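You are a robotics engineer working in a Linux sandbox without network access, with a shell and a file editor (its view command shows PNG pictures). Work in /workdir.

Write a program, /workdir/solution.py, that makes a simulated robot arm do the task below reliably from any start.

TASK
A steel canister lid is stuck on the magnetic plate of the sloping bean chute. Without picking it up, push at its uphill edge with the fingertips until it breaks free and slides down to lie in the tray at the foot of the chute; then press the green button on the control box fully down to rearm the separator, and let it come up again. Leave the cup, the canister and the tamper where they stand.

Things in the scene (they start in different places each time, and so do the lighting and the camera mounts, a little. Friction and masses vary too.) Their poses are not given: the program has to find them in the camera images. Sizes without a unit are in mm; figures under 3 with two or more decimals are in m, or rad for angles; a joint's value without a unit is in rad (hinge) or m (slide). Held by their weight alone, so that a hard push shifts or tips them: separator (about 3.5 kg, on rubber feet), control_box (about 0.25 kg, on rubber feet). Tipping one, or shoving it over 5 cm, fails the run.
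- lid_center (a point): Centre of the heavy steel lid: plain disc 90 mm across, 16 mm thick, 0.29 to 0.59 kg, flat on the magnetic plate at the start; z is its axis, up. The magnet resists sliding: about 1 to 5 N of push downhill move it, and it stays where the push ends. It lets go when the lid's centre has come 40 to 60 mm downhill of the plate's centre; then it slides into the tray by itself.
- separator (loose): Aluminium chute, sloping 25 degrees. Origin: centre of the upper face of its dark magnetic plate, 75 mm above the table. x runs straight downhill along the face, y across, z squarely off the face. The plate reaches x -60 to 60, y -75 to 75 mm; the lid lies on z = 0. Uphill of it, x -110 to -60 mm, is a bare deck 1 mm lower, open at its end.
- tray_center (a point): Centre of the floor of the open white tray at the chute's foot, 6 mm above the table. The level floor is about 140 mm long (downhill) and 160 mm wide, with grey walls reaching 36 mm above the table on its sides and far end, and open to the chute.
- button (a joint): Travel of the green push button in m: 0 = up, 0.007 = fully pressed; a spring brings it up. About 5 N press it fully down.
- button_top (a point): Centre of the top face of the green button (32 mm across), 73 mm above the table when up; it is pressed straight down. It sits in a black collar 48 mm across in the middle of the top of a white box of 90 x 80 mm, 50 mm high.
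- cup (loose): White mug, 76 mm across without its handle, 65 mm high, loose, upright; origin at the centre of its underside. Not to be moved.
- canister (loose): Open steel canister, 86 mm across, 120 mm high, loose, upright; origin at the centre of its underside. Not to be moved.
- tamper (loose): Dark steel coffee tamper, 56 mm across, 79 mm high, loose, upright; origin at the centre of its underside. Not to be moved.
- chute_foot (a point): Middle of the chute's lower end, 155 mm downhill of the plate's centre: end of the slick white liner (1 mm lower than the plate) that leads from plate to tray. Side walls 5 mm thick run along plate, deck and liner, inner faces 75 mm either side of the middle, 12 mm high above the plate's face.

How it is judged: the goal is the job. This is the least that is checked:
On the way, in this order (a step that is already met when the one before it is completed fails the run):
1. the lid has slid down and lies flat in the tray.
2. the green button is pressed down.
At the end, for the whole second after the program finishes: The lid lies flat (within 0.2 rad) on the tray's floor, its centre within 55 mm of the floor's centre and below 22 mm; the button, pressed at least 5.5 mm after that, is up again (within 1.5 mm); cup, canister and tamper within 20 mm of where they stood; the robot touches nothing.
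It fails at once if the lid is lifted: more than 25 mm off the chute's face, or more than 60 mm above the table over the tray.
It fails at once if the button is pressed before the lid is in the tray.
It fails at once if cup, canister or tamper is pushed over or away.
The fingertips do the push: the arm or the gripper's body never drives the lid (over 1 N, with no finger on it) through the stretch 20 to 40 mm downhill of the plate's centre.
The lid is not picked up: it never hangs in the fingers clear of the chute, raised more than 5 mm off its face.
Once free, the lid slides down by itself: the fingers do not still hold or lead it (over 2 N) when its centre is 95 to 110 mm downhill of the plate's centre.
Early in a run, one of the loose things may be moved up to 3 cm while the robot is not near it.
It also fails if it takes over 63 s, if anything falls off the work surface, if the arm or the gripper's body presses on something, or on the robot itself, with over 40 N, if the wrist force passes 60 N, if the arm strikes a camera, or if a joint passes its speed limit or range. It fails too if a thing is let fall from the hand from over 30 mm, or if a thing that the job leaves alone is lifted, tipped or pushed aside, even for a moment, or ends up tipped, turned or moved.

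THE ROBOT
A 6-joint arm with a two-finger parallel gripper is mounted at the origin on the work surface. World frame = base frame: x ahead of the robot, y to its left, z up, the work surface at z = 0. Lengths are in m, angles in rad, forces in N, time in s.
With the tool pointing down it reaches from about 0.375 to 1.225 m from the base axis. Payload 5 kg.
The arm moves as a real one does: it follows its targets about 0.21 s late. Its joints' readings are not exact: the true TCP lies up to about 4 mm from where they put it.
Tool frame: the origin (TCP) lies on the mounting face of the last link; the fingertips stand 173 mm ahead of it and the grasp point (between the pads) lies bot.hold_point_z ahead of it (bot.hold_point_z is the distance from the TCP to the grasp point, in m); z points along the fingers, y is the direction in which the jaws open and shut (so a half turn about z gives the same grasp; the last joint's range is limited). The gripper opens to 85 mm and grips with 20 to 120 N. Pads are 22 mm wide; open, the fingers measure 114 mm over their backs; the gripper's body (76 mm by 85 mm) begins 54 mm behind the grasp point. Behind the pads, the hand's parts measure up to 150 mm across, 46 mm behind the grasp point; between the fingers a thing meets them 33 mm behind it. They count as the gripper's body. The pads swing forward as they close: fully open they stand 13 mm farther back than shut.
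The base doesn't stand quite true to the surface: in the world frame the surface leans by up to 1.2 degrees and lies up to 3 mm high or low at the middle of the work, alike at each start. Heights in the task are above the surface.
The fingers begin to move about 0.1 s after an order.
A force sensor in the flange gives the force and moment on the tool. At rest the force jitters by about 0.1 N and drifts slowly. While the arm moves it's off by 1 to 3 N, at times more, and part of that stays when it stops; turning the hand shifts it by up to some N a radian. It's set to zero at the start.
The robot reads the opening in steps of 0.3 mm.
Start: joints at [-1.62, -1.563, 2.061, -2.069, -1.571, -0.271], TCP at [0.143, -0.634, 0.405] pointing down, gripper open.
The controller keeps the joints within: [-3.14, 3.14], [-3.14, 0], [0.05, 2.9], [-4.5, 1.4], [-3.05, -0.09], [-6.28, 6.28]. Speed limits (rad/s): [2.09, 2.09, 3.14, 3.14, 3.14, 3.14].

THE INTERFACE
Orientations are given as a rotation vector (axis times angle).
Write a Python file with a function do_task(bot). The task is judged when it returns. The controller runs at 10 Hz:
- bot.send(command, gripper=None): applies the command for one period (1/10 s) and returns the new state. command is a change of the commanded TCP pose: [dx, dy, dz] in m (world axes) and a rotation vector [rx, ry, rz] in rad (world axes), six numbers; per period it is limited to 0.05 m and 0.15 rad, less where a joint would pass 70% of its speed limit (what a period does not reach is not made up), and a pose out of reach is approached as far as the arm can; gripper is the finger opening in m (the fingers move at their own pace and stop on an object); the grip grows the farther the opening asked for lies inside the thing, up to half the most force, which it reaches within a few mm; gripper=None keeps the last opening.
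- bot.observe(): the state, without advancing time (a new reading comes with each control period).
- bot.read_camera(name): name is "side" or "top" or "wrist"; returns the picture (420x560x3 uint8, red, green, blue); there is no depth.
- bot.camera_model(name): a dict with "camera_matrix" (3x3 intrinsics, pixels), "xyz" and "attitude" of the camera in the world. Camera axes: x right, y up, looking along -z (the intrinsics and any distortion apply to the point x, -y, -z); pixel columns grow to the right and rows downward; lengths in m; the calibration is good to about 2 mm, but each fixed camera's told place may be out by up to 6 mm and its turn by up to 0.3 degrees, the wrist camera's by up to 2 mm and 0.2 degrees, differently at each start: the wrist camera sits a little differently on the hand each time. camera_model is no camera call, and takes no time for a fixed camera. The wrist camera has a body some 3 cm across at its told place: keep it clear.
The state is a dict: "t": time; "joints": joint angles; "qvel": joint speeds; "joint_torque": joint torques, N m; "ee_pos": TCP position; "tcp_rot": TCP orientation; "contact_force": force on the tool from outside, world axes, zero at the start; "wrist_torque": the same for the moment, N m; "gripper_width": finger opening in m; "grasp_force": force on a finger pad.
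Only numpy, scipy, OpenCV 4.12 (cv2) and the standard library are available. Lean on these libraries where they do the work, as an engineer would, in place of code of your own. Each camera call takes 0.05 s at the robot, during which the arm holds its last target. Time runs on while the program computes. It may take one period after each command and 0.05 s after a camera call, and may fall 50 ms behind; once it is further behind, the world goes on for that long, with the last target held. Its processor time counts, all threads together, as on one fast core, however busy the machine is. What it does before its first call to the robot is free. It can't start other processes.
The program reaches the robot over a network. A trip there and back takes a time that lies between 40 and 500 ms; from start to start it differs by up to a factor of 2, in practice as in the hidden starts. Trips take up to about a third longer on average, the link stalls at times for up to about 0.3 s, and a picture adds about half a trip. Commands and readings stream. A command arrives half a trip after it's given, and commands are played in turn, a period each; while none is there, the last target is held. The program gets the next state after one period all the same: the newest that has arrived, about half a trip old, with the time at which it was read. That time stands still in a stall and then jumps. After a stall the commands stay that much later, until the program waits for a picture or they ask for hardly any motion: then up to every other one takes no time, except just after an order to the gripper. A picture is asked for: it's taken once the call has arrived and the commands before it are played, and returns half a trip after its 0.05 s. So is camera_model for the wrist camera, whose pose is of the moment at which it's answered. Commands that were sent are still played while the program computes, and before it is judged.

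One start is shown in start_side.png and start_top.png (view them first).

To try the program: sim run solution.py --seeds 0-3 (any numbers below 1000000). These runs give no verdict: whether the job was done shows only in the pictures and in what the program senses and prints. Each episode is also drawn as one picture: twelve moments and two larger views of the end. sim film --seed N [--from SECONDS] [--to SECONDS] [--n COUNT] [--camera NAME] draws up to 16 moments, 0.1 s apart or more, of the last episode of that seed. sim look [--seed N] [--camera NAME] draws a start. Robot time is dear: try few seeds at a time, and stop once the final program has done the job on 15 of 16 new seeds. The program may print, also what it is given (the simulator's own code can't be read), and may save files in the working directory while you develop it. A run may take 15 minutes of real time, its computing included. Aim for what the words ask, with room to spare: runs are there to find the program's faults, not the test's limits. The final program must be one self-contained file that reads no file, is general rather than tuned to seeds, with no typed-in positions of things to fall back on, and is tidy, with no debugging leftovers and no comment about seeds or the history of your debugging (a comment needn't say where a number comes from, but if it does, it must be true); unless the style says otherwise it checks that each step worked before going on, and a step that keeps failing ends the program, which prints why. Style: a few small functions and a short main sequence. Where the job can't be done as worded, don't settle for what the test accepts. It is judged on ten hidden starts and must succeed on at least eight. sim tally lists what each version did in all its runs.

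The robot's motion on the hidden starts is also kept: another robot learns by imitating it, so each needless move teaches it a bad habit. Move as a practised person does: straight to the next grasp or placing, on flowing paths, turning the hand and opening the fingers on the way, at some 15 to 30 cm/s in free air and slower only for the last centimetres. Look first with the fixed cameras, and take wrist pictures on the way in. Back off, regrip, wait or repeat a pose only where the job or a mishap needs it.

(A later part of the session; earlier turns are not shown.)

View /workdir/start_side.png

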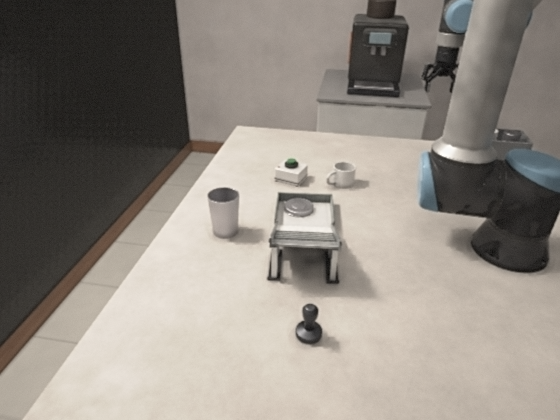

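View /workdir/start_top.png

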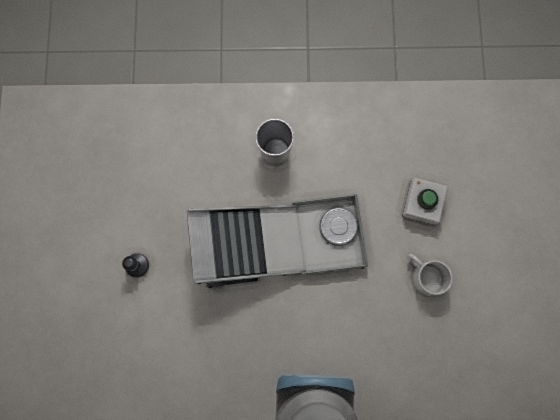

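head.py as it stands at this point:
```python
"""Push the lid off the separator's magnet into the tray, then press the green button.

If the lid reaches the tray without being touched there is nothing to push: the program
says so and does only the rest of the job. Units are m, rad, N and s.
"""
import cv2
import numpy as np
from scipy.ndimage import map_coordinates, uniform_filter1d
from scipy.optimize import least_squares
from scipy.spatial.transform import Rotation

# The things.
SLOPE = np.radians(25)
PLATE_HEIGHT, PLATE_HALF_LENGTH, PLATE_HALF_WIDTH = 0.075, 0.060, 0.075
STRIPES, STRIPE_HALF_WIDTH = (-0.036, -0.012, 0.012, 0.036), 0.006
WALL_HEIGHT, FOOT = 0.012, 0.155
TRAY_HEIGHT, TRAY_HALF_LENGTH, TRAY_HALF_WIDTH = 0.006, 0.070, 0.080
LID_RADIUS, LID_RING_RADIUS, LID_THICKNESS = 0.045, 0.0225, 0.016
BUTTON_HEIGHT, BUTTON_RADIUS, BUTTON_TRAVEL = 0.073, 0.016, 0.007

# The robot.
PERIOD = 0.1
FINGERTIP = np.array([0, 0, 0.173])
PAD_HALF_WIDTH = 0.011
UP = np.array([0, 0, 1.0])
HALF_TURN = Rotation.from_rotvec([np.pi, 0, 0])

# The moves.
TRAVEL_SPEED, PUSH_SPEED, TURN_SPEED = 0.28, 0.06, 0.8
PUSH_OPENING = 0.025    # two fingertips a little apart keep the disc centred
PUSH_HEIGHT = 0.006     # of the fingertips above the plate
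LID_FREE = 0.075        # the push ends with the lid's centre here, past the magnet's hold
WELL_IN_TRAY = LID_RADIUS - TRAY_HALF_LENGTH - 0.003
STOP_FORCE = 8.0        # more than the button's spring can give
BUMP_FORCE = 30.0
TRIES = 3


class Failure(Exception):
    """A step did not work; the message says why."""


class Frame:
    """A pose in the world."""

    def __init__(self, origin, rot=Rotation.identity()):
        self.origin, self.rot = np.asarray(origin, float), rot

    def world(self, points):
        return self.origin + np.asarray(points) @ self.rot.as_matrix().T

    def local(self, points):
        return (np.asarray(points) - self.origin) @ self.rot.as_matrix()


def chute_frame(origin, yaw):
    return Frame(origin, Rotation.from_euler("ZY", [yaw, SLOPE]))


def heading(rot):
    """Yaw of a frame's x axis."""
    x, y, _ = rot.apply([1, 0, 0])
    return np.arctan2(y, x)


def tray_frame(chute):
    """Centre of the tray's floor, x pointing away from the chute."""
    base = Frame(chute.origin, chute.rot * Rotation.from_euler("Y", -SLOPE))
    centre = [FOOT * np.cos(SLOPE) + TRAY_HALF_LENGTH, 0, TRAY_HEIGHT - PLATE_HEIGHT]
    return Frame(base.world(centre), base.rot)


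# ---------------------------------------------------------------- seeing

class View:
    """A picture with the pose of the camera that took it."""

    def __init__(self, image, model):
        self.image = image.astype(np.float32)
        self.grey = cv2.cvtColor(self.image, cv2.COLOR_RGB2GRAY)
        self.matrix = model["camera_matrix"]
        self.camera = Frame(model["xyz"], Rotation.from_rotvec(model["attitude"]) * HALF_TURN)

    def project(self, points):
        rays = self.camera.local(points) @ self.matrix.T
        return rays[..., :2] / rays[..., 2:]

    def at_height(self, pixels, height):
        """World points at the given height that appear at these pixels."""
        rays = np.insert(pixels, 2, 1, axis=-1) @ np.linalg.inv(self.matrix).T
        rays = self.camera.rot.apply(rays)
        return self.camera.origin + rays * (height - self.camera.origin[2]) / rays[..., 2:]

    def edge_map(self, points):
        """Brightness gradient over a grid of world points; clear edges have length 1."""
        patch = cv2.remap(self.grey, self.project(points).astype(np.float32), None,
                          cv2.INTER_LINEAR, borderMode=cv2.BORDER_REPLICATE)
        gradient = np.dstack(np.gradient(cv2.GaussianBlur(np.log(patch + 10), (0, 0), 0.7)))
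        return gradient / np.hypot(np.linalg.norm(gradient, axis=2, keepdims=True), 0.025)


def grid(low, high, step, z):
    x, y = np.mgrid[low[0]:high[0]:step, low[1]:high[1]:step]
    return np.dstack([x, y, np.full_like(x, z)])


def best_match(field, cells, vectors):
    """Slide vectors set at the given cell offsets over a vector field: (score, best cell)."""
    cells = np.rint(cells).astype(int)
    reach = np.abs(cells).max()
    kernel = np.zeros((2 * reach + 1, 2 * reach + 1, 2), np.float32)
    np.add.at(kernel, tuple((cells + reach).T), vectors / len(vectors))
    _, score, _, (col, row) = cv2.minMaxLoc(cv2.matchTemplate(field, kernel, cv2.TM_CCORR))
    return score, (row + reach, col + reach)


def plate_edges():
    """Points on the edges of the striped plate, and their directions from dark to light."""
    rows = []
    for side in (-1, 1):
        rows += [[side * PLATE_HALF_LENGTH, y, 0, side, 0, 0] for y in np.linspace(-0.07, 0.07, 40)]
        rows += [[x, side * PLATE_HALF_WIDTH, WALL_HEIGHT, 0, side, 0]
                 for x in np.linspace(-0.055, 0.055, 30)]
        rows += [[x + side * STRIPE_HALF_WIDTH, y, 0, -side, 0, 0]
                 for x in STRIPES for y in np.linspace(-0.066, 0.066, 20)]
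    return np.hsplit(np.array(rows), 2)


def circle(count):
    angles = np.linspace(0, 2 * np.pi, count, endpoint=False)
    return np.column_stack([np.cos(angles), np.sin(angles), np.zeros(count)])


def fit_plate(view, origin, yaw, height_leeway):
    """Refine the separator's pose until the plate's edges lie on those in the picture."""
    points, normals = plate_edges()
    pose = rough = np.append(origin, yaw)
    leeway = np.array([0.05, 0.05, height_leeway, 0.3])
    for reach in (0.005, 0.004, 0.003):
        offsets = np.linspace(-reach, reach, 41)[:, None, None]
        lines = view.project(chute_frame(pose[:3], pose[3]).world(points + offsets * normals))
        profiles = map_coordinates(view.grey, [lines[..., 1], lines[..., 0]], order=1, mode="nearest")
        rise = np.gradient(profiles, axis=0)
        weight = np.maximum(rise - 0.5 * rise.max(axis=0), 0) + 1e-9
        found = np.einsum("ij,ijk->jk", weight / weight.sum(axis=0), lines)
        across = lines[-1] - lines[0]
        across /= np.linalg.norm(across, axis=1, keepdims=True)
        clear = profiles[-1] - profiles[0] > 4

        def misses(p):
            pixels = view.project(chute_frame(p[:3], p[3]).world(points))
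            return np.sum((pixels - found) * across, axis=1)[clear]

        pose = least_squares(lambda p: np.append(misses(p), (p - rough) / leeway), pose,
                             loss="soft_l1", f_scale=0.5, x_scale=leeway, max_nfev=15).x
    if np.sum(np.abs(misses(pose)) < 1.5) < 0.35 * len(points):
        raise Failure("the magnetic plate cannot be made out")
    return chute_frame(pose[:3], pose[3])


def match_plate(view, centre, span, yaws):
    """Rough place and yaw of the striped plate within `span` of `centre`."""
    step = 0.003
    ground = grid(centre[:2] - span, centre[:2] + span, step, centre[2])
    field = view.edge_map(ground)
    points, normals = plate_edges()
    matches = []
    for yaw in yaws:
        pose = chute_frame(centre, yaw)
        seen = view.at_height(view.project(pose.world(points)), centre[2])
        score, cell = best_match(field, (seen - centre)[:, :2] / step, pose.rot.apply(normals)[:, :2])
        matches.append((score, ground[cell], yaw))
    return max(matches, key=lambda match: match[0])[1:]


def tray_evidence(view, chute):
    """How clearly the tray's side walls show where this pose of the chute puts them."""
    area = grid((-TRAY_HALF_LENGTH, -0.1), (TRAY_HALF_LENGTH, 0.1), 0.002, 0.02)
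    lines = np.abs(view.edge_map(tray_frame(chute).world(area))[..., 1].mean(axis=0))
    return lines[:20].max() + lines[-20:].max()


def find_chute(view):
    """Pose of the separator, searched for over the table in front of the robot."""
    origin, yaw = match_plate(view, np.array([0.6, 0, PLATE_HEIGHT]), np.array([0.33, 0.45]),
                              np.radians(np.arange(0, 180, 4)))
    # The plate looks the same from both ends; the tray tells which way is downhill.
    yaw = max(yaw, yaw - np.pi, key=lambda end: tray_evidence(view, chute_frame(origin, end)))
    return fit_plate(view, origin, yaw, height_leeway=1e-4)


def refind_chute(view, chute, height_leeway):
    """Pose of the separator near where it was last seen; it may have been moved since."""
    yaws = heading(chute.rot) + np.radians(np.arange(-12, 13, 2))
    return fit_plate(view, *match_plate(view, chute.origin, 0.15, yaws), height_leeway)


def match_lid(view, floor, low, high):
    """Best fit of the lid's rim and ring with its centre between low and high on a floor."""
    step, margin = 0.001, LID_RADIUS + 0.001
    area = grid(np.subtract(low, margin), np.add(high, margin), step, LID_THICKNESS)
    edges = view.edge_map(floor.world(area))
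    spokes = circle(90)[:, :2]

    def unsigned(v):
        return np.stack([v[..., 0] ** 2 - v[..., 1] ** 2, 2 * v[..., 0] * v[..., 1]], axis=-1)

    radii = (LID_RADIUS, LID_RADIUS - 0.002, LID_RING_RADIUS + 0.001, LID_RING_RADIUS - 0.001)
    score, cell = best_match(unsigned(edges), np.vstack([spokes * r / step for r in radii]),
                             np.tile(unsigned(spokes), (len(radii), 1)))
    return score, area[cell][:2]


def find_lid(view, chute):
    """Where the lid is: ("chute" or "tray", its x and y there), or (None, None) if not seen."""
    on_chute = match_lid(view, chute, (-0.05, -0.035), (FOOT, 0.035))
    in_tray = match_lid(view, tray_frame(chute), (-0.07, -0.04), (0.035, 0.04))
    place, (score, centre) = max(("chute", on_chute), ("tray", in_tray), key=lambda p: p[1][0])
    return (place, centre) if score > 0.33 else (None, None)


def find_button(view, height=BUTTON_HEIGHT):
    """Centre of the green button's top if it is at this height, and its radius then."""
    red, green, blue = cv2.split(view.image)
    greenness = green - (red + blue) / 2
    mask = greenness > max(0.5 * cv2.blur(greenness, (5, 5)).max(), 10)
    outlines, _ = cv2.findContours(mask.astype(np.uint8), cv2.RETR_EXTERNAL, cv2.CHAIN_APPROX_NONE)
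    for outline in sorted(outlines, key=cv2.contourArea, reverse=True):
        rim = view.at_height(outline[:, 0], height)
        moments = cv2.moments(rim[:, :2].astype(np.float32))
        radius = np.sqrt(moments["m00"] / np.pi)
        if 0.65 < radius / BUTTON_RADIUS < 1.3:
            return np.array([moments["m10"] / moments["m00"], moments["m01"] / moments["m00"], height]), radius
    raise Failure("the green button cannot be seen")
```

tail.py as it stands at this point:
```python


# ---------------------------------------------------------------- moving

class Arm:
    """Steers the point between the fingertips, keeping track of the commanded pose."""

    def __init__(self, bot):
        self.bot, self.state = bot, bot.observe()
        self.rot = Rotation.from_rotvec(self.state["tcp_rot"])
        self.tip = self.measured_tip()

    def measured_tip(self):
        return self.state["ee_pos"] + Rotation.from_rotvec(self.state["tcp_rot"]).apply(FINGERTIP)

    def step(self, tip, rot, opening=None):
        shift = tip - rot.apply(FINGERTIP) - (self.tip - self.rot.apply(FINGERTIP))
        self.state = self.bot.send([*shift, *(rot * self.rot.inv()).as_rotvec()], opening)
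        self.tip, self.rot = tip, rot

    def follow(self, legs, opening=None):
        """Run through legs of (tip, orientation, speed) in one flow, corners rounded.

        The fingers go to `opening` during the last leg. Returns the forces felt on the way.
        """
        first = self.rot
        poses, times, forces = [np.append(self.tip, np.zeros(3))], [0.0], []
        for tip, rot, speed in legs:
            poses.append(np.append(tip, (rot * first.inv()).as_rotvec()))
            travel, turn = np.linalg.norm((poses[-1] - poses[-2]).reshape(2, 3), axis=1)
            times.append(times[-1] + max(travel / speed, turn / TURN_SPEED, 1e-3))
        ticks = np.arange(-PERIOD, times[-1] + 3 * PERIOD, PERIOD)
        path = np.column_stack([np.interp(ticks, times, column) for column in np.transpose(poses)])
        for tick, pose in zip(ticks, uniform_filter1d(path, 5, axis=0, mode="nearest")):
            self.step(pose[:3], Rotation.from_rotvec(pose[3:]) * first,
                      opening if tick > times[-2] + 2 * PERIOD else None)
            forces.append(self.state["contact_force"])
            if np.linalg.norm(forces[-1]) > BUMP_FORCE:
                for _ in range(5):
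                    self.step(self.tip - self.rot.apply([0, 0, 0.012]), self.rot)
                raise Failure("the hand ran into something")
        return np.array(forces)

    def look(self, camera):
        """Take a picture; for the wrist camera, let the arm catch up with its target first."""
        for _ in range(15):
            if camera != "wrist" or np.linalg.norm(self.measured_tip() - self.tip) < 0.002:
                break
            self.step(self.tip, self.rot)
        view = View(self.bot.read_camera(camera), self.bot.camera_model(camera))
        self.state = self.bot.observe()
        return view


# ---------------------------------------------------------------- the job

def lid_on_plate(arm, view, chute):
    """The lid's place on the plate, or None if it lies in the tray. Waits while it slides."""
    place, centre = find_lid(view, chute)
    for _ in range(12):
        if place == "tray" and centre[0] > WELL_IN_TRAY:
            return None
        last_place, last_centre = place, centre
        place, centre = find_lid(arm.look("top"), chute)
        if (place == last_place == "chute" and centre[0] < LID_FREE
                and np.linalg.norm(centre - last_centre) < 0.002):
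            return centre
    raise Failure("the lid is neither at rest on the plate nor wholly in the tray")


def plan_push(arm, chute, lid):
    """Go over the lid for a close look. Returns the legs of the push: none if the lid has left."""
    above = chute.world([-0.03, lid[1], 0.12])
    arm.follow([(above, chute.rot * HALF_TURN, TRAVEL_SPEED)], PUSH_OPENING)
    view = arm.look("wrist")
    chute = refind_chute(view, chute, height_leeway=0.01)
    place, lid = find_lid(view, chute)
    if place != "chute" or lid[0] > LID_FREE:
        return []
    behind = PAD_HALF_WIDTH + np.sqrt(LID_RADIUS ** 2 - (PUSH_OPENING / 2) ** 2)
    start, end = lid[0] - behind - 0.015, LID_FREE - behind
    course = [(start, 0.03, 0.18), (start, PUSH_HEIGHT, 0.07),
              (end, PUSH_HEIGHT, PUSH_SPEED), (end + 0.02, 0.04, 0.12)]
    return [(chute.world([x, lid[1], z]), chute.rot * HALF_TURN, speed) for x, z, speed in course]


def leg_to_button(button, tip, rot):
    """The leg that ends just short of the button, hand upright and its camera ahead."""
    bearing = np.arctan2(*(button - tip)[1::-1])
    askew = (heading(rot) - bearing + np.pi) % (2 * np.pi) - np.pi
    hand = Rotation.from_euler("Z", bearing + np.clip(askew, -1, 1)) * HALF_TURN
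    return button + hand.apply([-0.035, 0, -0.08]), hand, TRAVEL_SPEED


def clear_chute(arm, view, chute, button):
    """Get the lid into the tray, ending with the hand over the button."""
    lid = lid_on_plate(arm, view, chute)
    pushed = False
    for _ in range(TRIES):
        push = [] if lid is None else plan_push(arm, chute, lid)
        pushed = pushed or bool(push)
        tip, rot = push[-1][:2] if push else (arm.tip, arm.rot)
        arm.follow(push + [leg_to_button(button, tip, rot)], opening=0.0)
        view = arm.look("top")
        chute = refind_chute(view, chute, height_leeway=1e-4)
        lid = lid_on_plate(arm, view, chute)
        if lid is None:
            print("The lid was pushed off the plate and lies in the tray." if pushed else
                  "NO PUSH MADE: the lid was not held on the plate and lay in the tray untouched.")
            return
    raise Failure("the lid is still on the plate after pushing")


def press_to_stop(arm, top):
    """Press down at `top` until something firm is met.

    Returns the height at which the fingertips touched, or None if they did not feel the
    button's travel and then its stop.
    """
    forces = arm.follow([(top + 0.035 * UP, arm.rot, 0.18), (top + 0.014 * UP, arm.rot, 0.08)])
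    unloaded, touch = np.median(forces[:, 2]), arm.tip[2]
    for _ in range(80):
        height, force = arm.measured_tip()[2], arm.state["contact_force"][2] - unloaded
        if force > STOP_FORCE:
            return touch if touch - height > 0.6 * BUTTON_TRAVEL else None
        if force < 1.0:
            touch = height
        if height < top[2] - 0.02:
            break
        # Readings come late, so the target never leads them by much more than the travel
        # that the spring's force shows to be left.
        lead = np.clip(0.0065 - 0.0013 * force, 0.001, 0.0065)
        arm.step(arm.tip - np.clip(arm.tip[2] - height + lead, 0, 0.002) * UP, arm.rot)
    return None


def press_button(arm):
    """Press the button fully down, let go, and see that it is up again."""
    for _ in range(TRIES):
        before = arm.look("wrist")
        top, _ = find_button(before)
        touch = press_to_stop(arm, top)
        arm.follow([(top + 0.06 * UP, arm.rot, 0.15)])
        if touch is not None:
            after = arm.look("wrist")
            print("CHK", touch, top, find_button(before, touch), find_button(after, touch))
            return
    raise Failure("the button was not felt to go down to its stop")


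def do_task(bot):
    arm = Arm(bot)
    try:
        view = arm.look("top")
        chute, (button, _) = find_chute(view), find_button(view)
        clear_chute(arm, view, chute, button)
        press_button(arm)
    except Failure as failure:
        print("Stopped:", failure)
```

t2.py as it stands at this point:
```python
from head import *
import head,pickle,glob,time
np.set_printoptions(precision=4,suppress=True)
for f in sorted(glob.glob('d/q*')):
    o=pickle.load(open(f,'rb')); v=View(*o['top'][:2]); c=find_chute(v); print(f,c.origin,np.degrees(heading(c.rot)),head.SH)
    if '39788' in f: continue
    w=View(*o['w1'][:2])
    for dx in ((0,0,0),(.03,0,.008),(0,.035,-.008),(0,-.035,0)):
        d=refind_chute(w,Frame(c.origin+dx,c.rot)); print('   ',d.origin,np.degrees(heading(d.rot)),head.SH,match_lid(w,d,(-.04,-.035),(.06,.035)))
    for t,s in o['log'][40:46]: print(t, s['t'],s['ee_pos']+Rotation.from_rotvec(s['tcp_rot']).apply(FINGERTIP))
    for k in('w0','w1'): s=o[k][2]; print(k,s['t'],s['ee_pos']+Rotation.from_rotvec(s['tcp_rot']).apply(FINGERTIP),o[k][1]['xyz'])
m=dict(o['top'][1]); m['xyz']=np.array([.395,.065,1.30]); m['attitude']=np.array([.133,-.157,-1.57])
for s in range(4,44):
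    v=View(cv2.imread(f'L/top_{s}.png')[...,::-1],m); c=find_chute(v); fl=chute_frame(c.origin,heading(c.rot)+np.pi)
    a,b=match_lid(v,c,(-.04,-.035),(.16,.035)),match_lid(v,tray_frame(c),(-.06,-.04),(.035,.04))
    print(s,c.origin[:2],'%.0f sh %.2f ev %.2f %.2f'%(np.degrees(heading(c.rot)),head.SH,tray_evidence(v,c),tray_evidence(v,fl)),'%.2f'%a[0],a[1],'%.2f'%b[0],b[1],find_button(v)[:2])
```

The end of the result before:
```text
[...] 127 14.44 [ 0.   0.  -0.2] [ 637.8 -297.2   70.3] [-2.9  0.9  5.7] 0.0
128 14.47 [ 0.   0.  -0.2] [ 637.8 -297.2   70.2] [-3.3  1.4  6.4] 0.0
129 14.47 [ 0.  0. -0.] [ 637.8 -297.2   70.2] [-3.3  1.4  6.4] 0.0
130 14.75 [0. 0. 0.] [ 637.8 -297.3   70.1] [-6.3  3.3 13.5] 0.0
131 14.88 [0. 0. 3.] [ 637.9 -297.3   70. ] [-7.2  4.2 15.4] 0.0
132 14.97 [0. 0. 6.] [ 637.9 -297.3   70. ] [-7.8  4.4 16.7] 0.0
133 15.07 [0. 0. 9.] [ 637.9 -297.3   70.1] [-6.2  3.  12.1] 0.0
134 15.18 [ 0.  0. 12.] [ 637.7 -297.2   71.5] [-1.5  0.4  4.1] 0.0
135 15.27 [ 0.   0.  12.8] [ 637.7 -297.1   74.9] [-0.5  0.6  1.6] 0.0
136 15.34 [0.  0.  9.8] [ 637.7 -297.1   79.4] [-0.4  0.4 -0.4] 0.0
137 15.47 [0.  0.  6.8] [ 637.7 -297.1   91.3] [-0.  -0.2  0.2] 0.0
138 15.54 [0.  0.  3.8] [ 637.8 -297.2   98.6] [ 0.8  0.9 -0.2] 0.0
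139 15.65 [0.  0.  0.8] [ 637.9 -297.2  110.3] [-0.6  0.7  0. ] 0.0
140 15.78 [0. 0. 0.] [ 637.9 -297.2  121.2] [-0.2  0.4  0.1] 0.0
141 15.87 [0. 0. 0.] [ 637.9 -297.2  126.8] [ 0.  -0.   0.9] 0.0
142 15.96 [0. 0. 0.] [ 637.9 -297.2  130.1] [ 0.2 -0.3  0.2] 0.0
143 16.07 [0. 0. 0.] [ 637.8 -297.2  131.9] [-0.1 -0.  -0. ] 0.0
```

```bash
cd /workdir; python3 - <<'E'
s=open('head.py').read()+open('tail.py').read()
def rep(a,b):
    global s
    assert a in s,a
    s=s.replace(a,b)
rep("if it is at this height, and its radius then.","if it is at this height.")
rep('''        radius = np.sqrt(moments["m00"] / np.pi)
        if 0.65 < radius / BUTTON_RADIUS < 1.3:
            return np.array([moments["m10"] / moments["m00"], moments["m01"] / moments["m00"], height]), radius
''','''        area = moments["m00"]
        if 0.4 < area / (np.pi * BUTTON_RADIUS ** 2) < 1.7:
            return np.array([moments["m10"] / area, moments["m01"] / area, height])
''')
rep("top, _ = find_button","top = find_button")
rep("chute, (button, _) =","chute, button =")
rep('''            after = arm.look("wrist")
            print("CHK", touch, top, find_button(before, touch), find_button(after, touch))
            return
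''','''            # Seen at a slant, a button that stayed down would seem to have moved aside.
            shift = find_button(arm.look("wrist"), touch) - find_button(before, touch)
            if np.linalg.norm(shift) > 0.002:
                raise Failure("the button is not seen back where it was before the press")
            print("The button was pressed to its stop and is up again.")
            return
''')
rep("TRAY_HALF_LENGTH - 0.003","TRAY_HALF_LENGTH - 0.006   # allowing for the camera's error")
rep("TRAY_HEIGHT, TRAY_HALF_LENGTH, TRAY_HALF_WIDTH = 0.006, 0.070, 0.080","TRAY_HEIGHT, TRAY_HALF_LENGTH = 0.006, 0.070")
rep('''def circle(count):
    angles = np.linspace(0, 2 * np.pi, count, endpoint=False)
    return np.column_stack([np.cos(angles), np.sin(angles), np.zeros(count)])


''','')
rep("    spokes = circle(90)[:, :2]\n","    angles = np.radians(np.arange(0, 360, 4))\n    spokes = np.column_stack([np.cos(angles), np.sin(angles)])\n")
rep("    def unsigned(v):\n",'    def unsigned(v):\n        """Doubles the angle, so that dark-to-light and light-to-dark edges count alike."""\n')
rep("def __init__(self, origin, rot=Rotation.identity()):","def __init__(self, origin, rot):")
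rep("    bearing = np.arctan2(*(button - tip)[1::-1])\n","    bearing = np.arctan2(button[1] - tip[1], button[0] - tip[0])\n")
open('solution.py','w').write(s)
E
cat solution.py > probe.py; cat >> probe.py <<'E'
def do_task(bot):
    arm=Arm(bot); c=find_chute(arm.look("top"))
    arm.follow([(c.world([-.03,0,.12]),c.rot*HALF_TURN,.28)],PUSH_OPENING)
    c=refind_chute(arm.look("wrist"),c,.01); h=c.rot*HALF_TURN
    for x in (-.045,.02):
        arm.follow([(c.world([x,0,.02]),h,.15),(c.world([x,0,.005]),h,.05)])
        for _ in range(6): arm.step(arm.tip,h)
        f0=arm.state['contact_force']
        for z in np.arange(.005,-.007,-.00025):
            arm.step(c.world([x,0,z]),h)
            if np.linalg.norm(arm.state['contact_force']-f0)>2: break
        print(x,'touch at',c.local(arm.measured_tip())[2]*1e3)
    arm.follow([(c.world([x,0,.03]),h,.1)])
E
sim run probe.py --seeds 2-4
for s in $(seq 100 169); do p=$(sim look --seed $s --camera top | sed 's/picture: //'); cp $p L/top_$s.png; done
cat > t4.py <<'E'
from solution import *
import pickle
m=dict(pickle.load(open('d/q0.39569.pkl','rb'))['top'][1]); m['xyz']=np.array([.395,.065,1.30]); m['attitude']=np.array([.133,-.157,-1.57])
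n=0
for s in range(100,170):
    v=View(cv2.imread(f'L/top_{s}.png')[...,::-1],m)
    try:
        c=find_chute(v); p,l=find_lid(v,c); b=find_button(v)
        n+=p=='tray'
        if p!='tray' or l[0]<0 or abs(heading(c.rot)+1.57)>.45: print(s,p,None if l is None else l.round(3),round(np.degrees(heading(c.rot))))
    except Failure as e: print(s,e)
print(n)
E
python3 t4.py
```

```text
seed 2: stopped at 13.27 s: the program stopped with an error, or used up its computing time (13.27 s, 0.17 s of it while the program computed)
  peaks (forces smoothed over 0.04 s; joint_speed as a share of its limit): {'wrist_N': 30.45, 'joint_speed': 0.26}
  printed:
    Traceback (most recent call last):
      File "/workdir/probe.py", line 406, in do_task
        arm.follow([(c.world([x,0,.03]),h,.1)])
        ~~~~~~~~~~^^^^^^^^^^^^^^^^^^^^^^^^^^^^^
      File "/workdir/probe.py", line 272, in follow
        raise Failure("the hand ran into something")
    program.Failure: the hand ran into something
    -0.045 touch at 1.2153745493264276
    0.02 touch at 2.0935133836072377
seed 3: ran (14.82 s, 0.18 s of it while the program computed)
  peaks (forces smoothed over 0.04 s; joint_speed as a share of its limit): {'wrist_N': 26.54, 'joint_speed': 0.26}
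  printed:
    -0.045 touch at 0.3748049389170151
    0.02 touch at 1.085932734420012
seed 4: ran (13.04 s, 0.19 s of it while the program computed)
  peaks (forces smoothed over 0.04 s; joint_speed as a share of its limit): {'wrist_N': 26.93, 'joint_speed': 0.26}
  printed:
    -0.045 touch at 3.0721636285624587
    0.02 touch at 3.992204564522266
seed 2 drawn, picture: /workdir/pics/film_16_2.png
seed 3 drawn, picture: /workdir/pics/film_16_3.png
seed 4 drawn, picture: /workdir/pics/film_16_4.png
3 run
100 chute [0.022 0.002] -105
101 chute [0.011 0.017] -87
105 chute [-0.02  -0.012] -91
106 chute [ 0.007 -0.017] -90
107 chute [-0.02  -0.018] -82
108 chute [ 0.036 -0.017] -97
110 tray [-0.066  0.018] -90
118 tray [-0.002 -0.017] -98
119 chute [ 0.01 -0.02] -103
120 chute [0.074 0.002] -84
121 chute [0.042 0.013] -87
125 chute [-0.031  0.01 ] -100
127 chute [-0.024  0.004] -77
128 chute [0.104 0.005] -93
131 chute [-0.031  0.02 ] -103
134 chute [-0.026  0.011] -80
135 chute [-0.028 -0.013] -72
136 chute [-0.012 -0.001] -94
138 chute [-0.012  0.004] -74
139 chute [-0.01  -0.015] -106
142 chute [0.    0.017] -74
143 chute [-0.009  0.02 ] -91
145 chute [-0.012  0.006] -102
148 chute [-0.022  0.017] -83
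151 chute [ 0.038 -0.003] -85
156 chute [0.022 0.035] -103
157 chute [-0.009  0.015] -101
158 chute [-0.015  0.018] -89
163 chute [-0.028 -0.001] -79
164 chute [-0.03   0.019] -102
166 chute [0.095 0.008] -101
167 chute [ 0.001 -0.005] -102
169 chute [-0.027 -0.011] -83
39
```

```bash
cd /workdir; sed -i 's/^PUSH_HEIGHT = 0.006     # of the fingertips above the plate/PUSH_HEIGHT = 0.0085    # of the fingertips above the plate: about half-way up the lid/' solution.py
cat > t5.py <<'E'
from solution import *
import pickle,glob
m=dict(pickle.load(open('d/q0.39569.pkl','rb'))['top'][1]); m['xyz']=np.array([.395,.065,1.30]); m['attitude']=np.array([.133,-.157,-1.57])
R=[]
for s in [16,19,156,105,107,125,127,131,134,135,136,138,139,142,143,145,148,157,158,163,164,167,169,101]:
    v=View(cv2.imread(f'L/top_{s}.png')[...,::-1],m); c=find_chute(v); p,l=find_lid(v,c)
    im=cv2.resize(v.image,None,fx=2,fy=2,interpolation=cv2.INTER_CUBIC).clip(0,255).astype('u1')
    for q in v.project(c.world(plate_edges()[0]))[::2]: cv2.circle(im,tuple(np.rint(q*2+.5).astype(int)),1,(255,0,0),-1)
    cv2.circle(im,tuple(np.rint(v.project((c if p=='chute' else tray_frame(c)).world([*l,.016]))*2+.5).astype(int)),3,(0,255,0),-1)
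    u,w=(v.project(c.origin)*2).astype(int); a=im[w-120:w+120,u-130:u+150].copy(); cv2.putText(a,str(s),(5,20),0,.7,(0,0,255),2); R.append(a)
cv2.imwrite('m.png',np.vstack([np.hstack(R[i*6:i*6+6]) for i in range(4)])[...,::-1])
E
python3 t5.py
```

View /workdir/m.png

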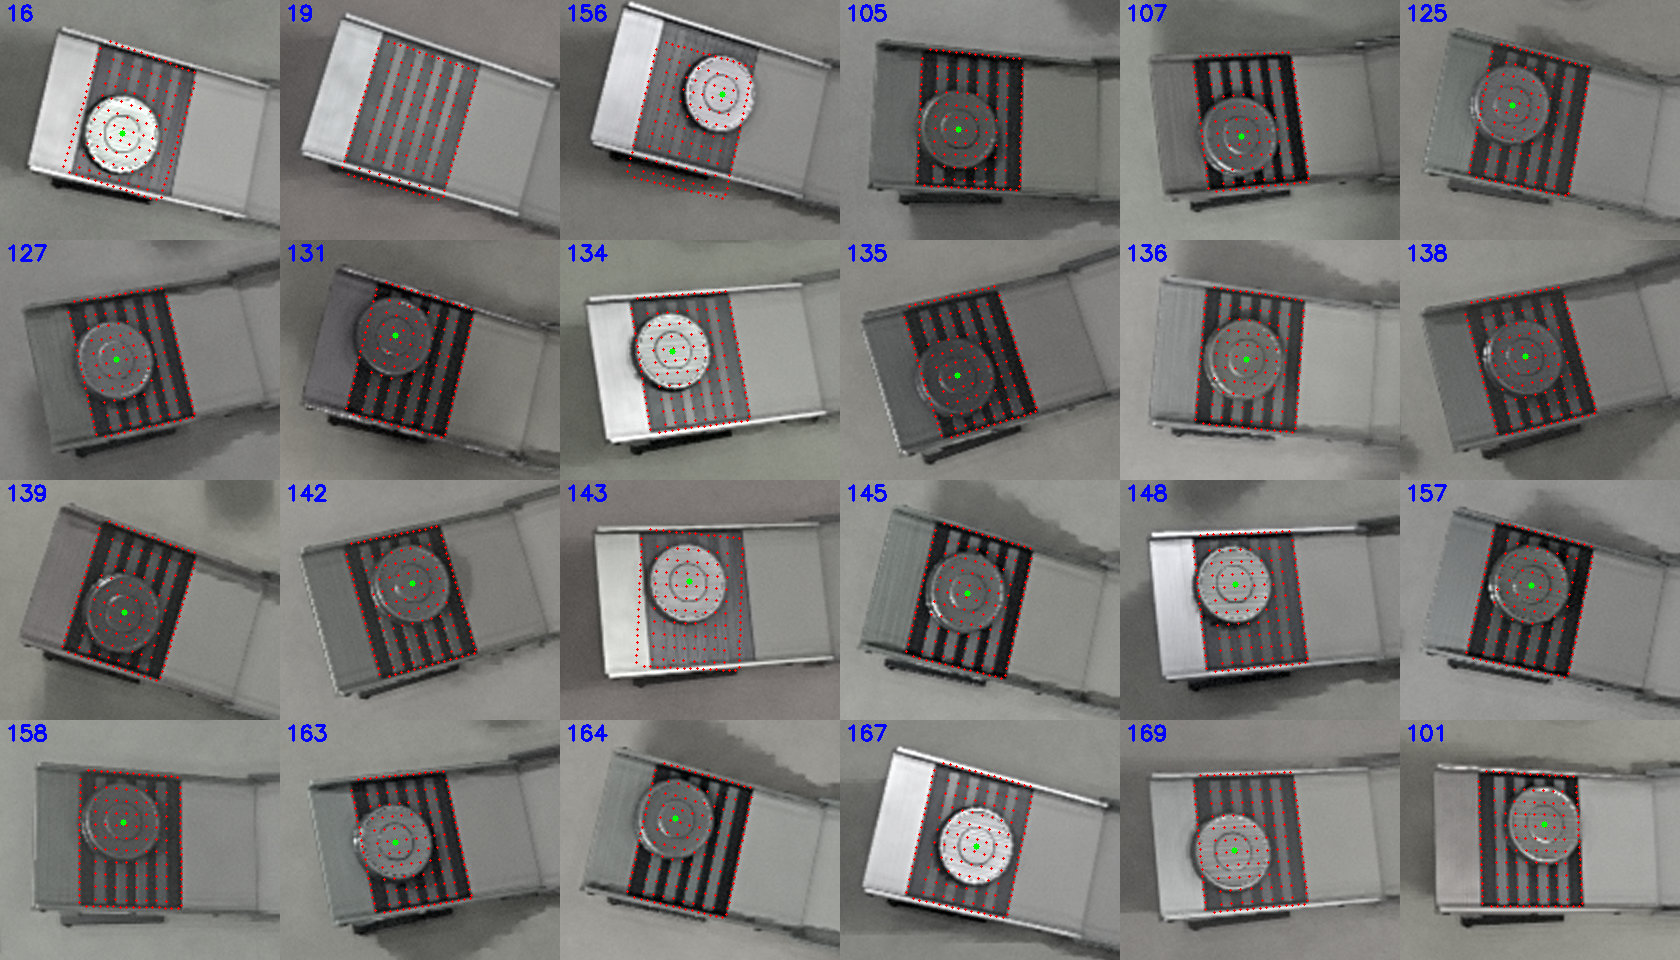

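```bash
cd /workdir; cp solution.py v1.py; python3 - <<'E'
s=open('solution.py').read()
def rep(a,b):
    global s
    assert a in s,a
    s=s.replace(a,b)
a=s.index("def plate_edges"); b=s.index("def fit_plate")
s=s[:a]+'''def unsigned(v):
    """Doubles a vector's angle, so that dark-to-light and light-to-dark edges count alike."""
    return np.stack([v[..., 0] ** 2 - v[..., 1] ** 2, 2 * v[..., 0] * v[..., 1]], axis=-1)


def plate_edges():
    """Points on the plate's edges, their normals, and which of them are on its outline.

    The outline is darker inside. The stripes can be lighter or, in glare, darker than the plate.
    """
    outline, stripes = [], []
    for side in (-1, 1):
        outline += [[side * PLATE_HALF_LENGTH, y, 0, side, 0, 0] for y in np.linspace(-0.07, 0.07, 40)]
        outline += [[x, side * PLATE_HALF_WIDTH, WALL_HEIGHT, 0, side, 0]
                    for x in np.linspace(-0.055, 0.055, 30)]
        stripes += [[x + side * STRIPE_HALF_WIDTH, y, 0, side, 0, 0]
                    for x in STRIPES for y in np.linspace(-0.066, 0.066, 14)]
    rows = np.array(outline + stripes)
    return rows[:, :3], rows[:, 3:], np.arange(len(rows)) < len(outline)


'''+s[b:]
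a=s.index("    def unsigned(v)"); b=s.index("    radii = "); s=s[:a].rstrip()+"\n"+s[b:]
rep("    points, normals = plate_edges()\n    pose =","    points, normals, outline = plate_edges()\n    pose =")
rep("        rise = np.gradient(profiles, axis=0)\n","        profiles *= np.where(outline, 1, np.sign(profiles[-1] - profiles[0]))\n        rise = np.gradient(profiles, axis=0)\n")
rep("axis=1)[clear]\n","axis=1)\n")
rep("np.append(misses(p), ","np.append(misses(p)[clear], ")
rep("    if np.sum(np.abs(misses(pose)) < 1.5) < 0.35 * len(points):","    if np.mean((clear & (np.abs(misses(pose)) < 1.5))[outline]) < 0.45:")
rep('''    field = view.edge_map(ground)
    points, normals = plate_edges()
''','''    edges = view.edge_map(ground)
    field = np.dstack([edges, unsigned(edges)])
    points, normals, outline = plate_edges()
''')
rep('''        score, cell = best_match(field, (seen - centre)[:, :2] / step, pose.rot.apply(normals)[:, :2])
''','''        across = pose.rot.apply(normals)[:, :2]
        expected = np.hstack([across * outline[:, None], 0.5 * unsigned(across)])
        score, cell = best_match(field, (seen - centre)[:, :2] / step, expected)
''')
rep("2 * reach + 1, 2), np.float32)","2 * reach + 1, field.shape[2]), np.float32)")
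open('solution.py','w').write(s)
E
python3 t5.py
cat > t6.py <<'E'
import solution as S, v1, pickle,glob,cv2,numpy as np,time
np.set_printoptions(precision=4,suppress=True)
src=open('solution.py').read().replace("    if np.mean((clear","    global SH; SH=np.mean((clear & (np.abs(misses(pose)) < 1.5))[outline])\n    if np.mean((clear"); exec(src,S.__dict__)
m=dict(pickle.load(open('d/q0.39569.pkl','rb'))['top'][1]); m['xyz']=np.array([.395,.065,1.30]); m['attitude']=np.array([.133,-.157,-1.57])
sh=[]
for f in sorted(glob.glob('L/top_*')):
    im=cv2.imread(f)[...,::-1]; t=time.process_time(); a=S.find_chute(S.View(im,m)); t=time.process_time()-t; sh.append(S.SH); b=v1.find_chute(v1.View(im,m))
    a2=S.refind_chute(S.View(im,m),S.Frame(a.origin+[.02,-.025,0],a.rot),1e-4)
    if np.linalg.norm(a.origin-b.origin)>.0015 or (a.rot*b.rot.inv()).magnitude()>.01 or np.linalg.norm(a.origin-a2.origin)>.0015: print(f,a.origin-b.origin,a.origin-a2.origin,sh[-1])
print(min(sh),t)
P=[]
for f in glob.glob('d/q*'):
    o=pickle.load(open(f,'rb'))
    if '39788' not in f: P.append((o['top'][:2],o['w1'][:2]))
for f in glob.glob('d/r*'):
    l,p=pickle.load(open(f,'rb'))
    if p[2][0]=='wrist': P.append((p[0][1:3],p[2][1:3]))
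for t,w in P:
    c=S.find_chute(S.View(*t)); print('old',v1.refind_chute(v1.View(*w),c,.01).origin)
    for dx in ((0,0,0),(.03,0,0),(-.03,0,0),(0,.035,0),(0,-.035,0)): print('   ',S.refind_chute(S.View(*w),S.Frame(c.origin+dx,c.rot),.01).origin,round(S.SH,2),end='')
    print()
E
python3 t6.py
```

View /workdir/m.png

```text
L/top_100.png [ 0.0004  0.0056 -0.    ] [ 0.0004  0.0056 -0.    ] 0.5
L/top_105.png [ 0.      0.0011 -0.    ] [ 0.0001  0.001  -0.    ] 0.9285714285714286
L/top_107.png [-0.0002  0.0037  0.    ] [-0.0002  0.0037  0.    ] 0.8142857142857143
L/top_108.png [-0.0002  0.0038 -0.    ] [-0.0002  0.0037 -0.    ] 0.6285714285714286
L/top_119.png [ 0.0002  0.001  -0.    ] [ 0.0004  0.0016 -0.    ] 0.85
L/top_127.png [-0.0011  0.0044  0.    ] [-0.0011  0.0044  0.    ] 0.7071428571428572
L/top_129.png [-0.0004  0.0024  0.    ] [-0.0004  0.0024  0.    ] 0.7214285714285714
L/top_134.png [-0.0009  0.0049 -0.    ] [-0.0009  0.0047 -0.    ] 0.6571428571428571
L/top_135.png [-0.0007  0.0007  0.    ] [-0.0005  0.0008 -0.    ] 0.9071428571428571
L/top_143.png [ 0.0032 -0.0063  0.    ] [-0.0004  0.0013 -0.    ] 0.7714285714285715
L/top_145.png [ 0.0011  0.0035 -0.    ] [ 0.0011  0.0034 -0.    ] 0.8142857142857143
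L/top_156.png [ 0.2784 -0.0161 -0.    ] [-0.0017  0.0007  0.    ] 0.5357142857142857
L/top_16.png [ 0.0001 -0.0042 -0.    ] [0. 0. 0.] 1.0
L/top_163.png [-0.0016  0.005   0.    ] [-0.0016  0.0051  0.    ] 0.6142857142857143
L/top_19.png [ 0.01   -0.0027 -0.    ] [ 0. -0.  0.] 1.0
L/top_41.png [-0.0002  0.0024 -0.    ] [-0.0002  0.0022 -0.    ] 0.85
0.5 0.33620971900000995
old [0.5372 0.1477 0.0733]
    [0.5372 0.1477 0.0732] 0.87    [0.5372 0.1477 0.0732] 0.87    [0.5372 0.1477 0.0732] 0.87    [0.5371 0.1477 0.0732] 0.87    [0.5371 0.1477 0.0732] 0.87
old [0.5213 0.15   0.0756]
    [0.5212 0.1499 0.0756] 0.91    [0.5212 0.1499 0.0756] 0.91    [0.5213 0.1499 0.0756] 0.9    [0.5212 0.1499 0.0756] 0.9    [0.5212 0.1499 0.0756] 0.91
old [0.5569 0.1302 0.0751]
    [0.5569 0.1302 0.0751] 0.96    [0.5569 0.1302 0.0751] 0.96    [0.5569 0.1302 0.0751] 0.96    [0.5569 0.1302 0.0751] 0.96    [0.5569 0.1302 0.0751] 0.96
old [0.5569 0.1302 0.0754]
    [0.5569 0.1302 0.0753] 0.96    [0.5569 0.1302 0.0753] 0.96    [0.5569 0.1302 0.0753] 0.96    [0.5569 0.1302 0.0753] 0.96    [0.5569 0.1302 0.0753] 0.96
old [0.5371 0.1475 0.073 ]
    [0.5371 0.1475 0.073 ] 0.86    [0.5371 0.1475 0.073 ] 0.86    [0.5371 0.1475 0.073 ] 0.86    [0.5371 0.1475 0.073 ] 0.86    [0.5371 0.1475 0.073 ] 0.86
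Traceback (most recent call last):
  File "/workdir/t5.py", line 9, in <module>
    cv2.circle(im,tuple(np.rint(v.project((c if p=='chute' else tray_frame(c)).world([*l,.016]))*2+.5).astype(int)),3,(0,255,0),-1)
                                                                                     ^^^^^^^^^
TypeError: Value after * must be an iterable, not NoneType
Traceback (most recent call last):
  File "/workdir/t6.py", line 19, in <module>
    c=S.find_chute(S.View(*t)); print('old',v1.refind_chute(v1.View(*w),c,.01).origin)
                                            ~~~~~~~~~~~~~~~^^^^^^^^^^^^^^^^^^^
  File "/workdir/v1.py", line 190, in refind_chute
    return fit_plate(view, *match_plate(view, chute.origin, 0.15, yaws), height_leeway)
  File "/workdir/v1.py", line 152, in fit_plate
    raise Failure("the magnetic plate cannot be made out")
v1.Failure: the magnetic plate cannot be made out
```

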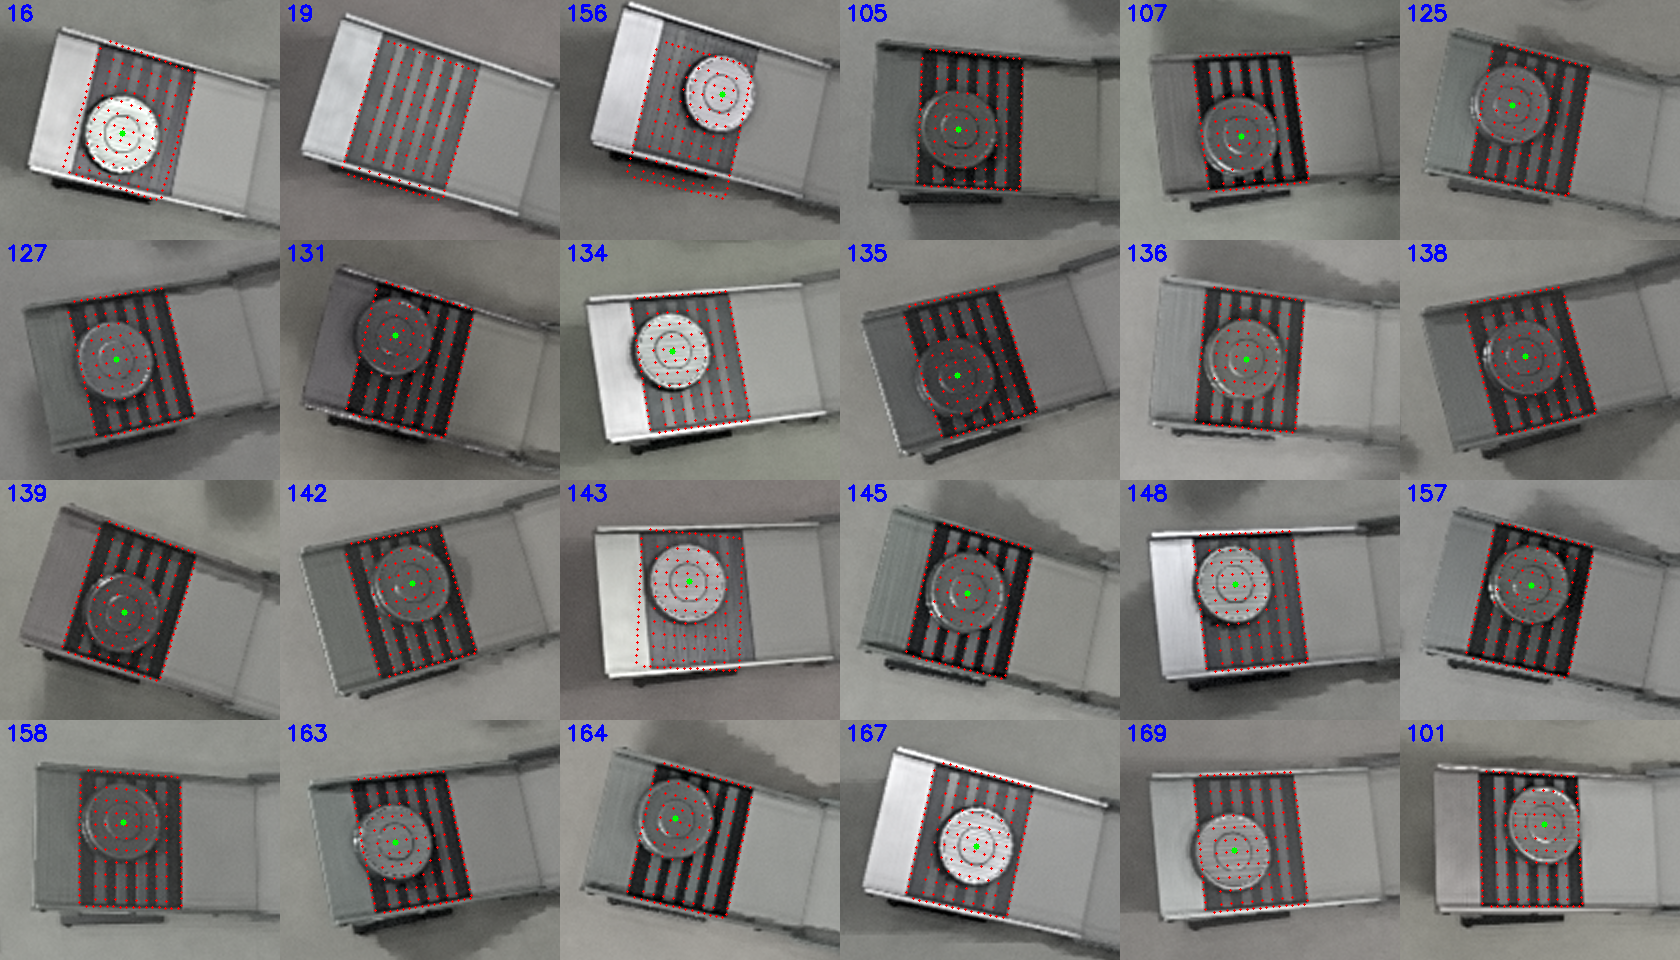

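```bash
cd /workdir; python3 - <<'E'
s=open('solution.py').read()
def rep(a,b):
    global s
    assert a in s,a
    s=s.replace(a,b)
rep("np.arange(0, 180, 4)","np.arange(-180, 0, 4)")
rep("yaw = max(yaw, yaw - np.pi,","yaw = max(yaw, yaw + np.pi,")
rep("    return fit_plate(view, origin, yaw, height_leeway=1e-4)","    return refind_chute(view, chute_frame(origin, yaw), height_leeway=1e-4)")
open('solution.py','w').write(s)
E
sed -i "s/if p\[2\]\[0\]=='wrist'/if p[2][0]=='wrist' and len(l)>110/" t6.py
python3 t5.py; python3 t6.py
cat > t7.py <<'E'
import solution as S,pickle,glob,cv2,numpy as np
exec(open('solution.py').read().replace("    return max(matches,","    global M; M=matches\n    return max(matches,"),S.__dict__)
m=dict(pickle.load(open('d/q0.39569.pkl','rb'))['top'][1]); m['xyz']=np.array([.395,.065,1.30]); m['attitude']=np.array([.133,-.157,-1.57])
r=[]
for f in sorted(glob.glob('L/top_*')):
    v=S.View(cv2.imread(f)[...,::-1],m); o,y=S.match_plate(v,np.array([.6,0,.075]),np.array([.33,.45]),np.radians(np.arange(-180,0,4)))
    b=max(x[0] for x in S.M); w=max([x[0] for x in S.M if np.linalg.norm(x[1]-o)>.04 or abs(x[2]-y)>.3]); r.append((round(b/w,2),round(b,2),f))
print(sorted(r)[:8])
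E
python3 t7.py
```

View /workdir/m.png

```text
L/top_119.png [-0.0002 -0.0006  0.    ] [ 0. -0. -0.] 0.9928571428571429
L/top_143.png [ 0.0036 -0.0073  0.    ] [-0.      0.0002 -0.    ] 0.9857142857142858
L/top_156.png [ 0.0256 -0.0062 -0.    ] [-0.     -0.0001  0.    ] 0.9071428571428571
L/top_16.png [ 0.0001 -0.0042 -0.    ] [0. 0. 0.] 1.0
L/top_19.png [ 0.01   -0.0027 -0.    ] [-0. -0.  0.] 1.0
0.85 0.3894968390000031
old [0.5372 0.1477 0.0733]
    [0.5371 0.1477 0.0732] 0.87    [0.5371 0.1477 0.0732] 0.87    [0.5371 0.1477 0.0732] 0.87    [0.5371 0.1477 0.0732] 0.87    [0.5371 0.1477 0.0732] 0.87
old [0.5213 0.15   0.0756]
    [0.5212 0.1499 0.0756] 0.91    [0.5212 0.1499 0.0756] 0.91    [0.5213 0.1499 0.0756] 0.9    [0.5212 0.1499 0.0756] 0.9    [0.5212 0.1499 0.0756] 0.91
old [0.5569 0.1302 0.0751]
    [0.5569 0.1302 0.0751] 0.96    [0.5569 0.1302 0.0751] 0.96    [0.5569 0.1302 0.0751] 0.96    [0.5569 0.1302 0.0751] 0.96    [0.5569 0.1302 0.0751] 0.96
old [0.5569 0.1302 0.0754]
    [0.5569 0.1302 0.0753] 0.96    [0.5569 0.1302 0.0753] 0.96    [0.5569 0.1302 0.0753] 0.96    [0.5569 0.1302 0.0753] 0.96    [0.5569 0.1302 0.0753] 0.96
old [0.5371 0.1475 0.073 ]
    [0.5371 0.1475 0.073 ] 0.86    [0.5371 0.1475 0.073 ] 0.86    [0.5371 0.1475 0.073 ] 0.86    [0.5371 0.1475 0.073 ] 0.86    [0.5371 0.1475 0.073 ] 0.86
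old [0.5526 0.1439 0.075 ]
    [0.5526 0.1439 0.0749] 0.91    [0.5526 0.1439 0.0749] 0.91    [0.5526 0.1439 0.0749] 0.91    [0.5526 0.1439 0.0749] 0.91    [0.5526 0.1439 0.0749] 0.91
[(1.15, 0.71, 'L/top_29.png'), (1.26, 0.63, 'L/top_16.png'), (1.27, 0.63, 'L/top_134.png'), (1.28, 0.55, 'L/top_143.png'), (1.34, 0.59, 'L/top_156.png'), (1.42, 0.65, 'L/top_169.png'), (1.44, 0.67, 'L/top_108.png'), (1.49, 0.71, 'L/top_154.png')]
```

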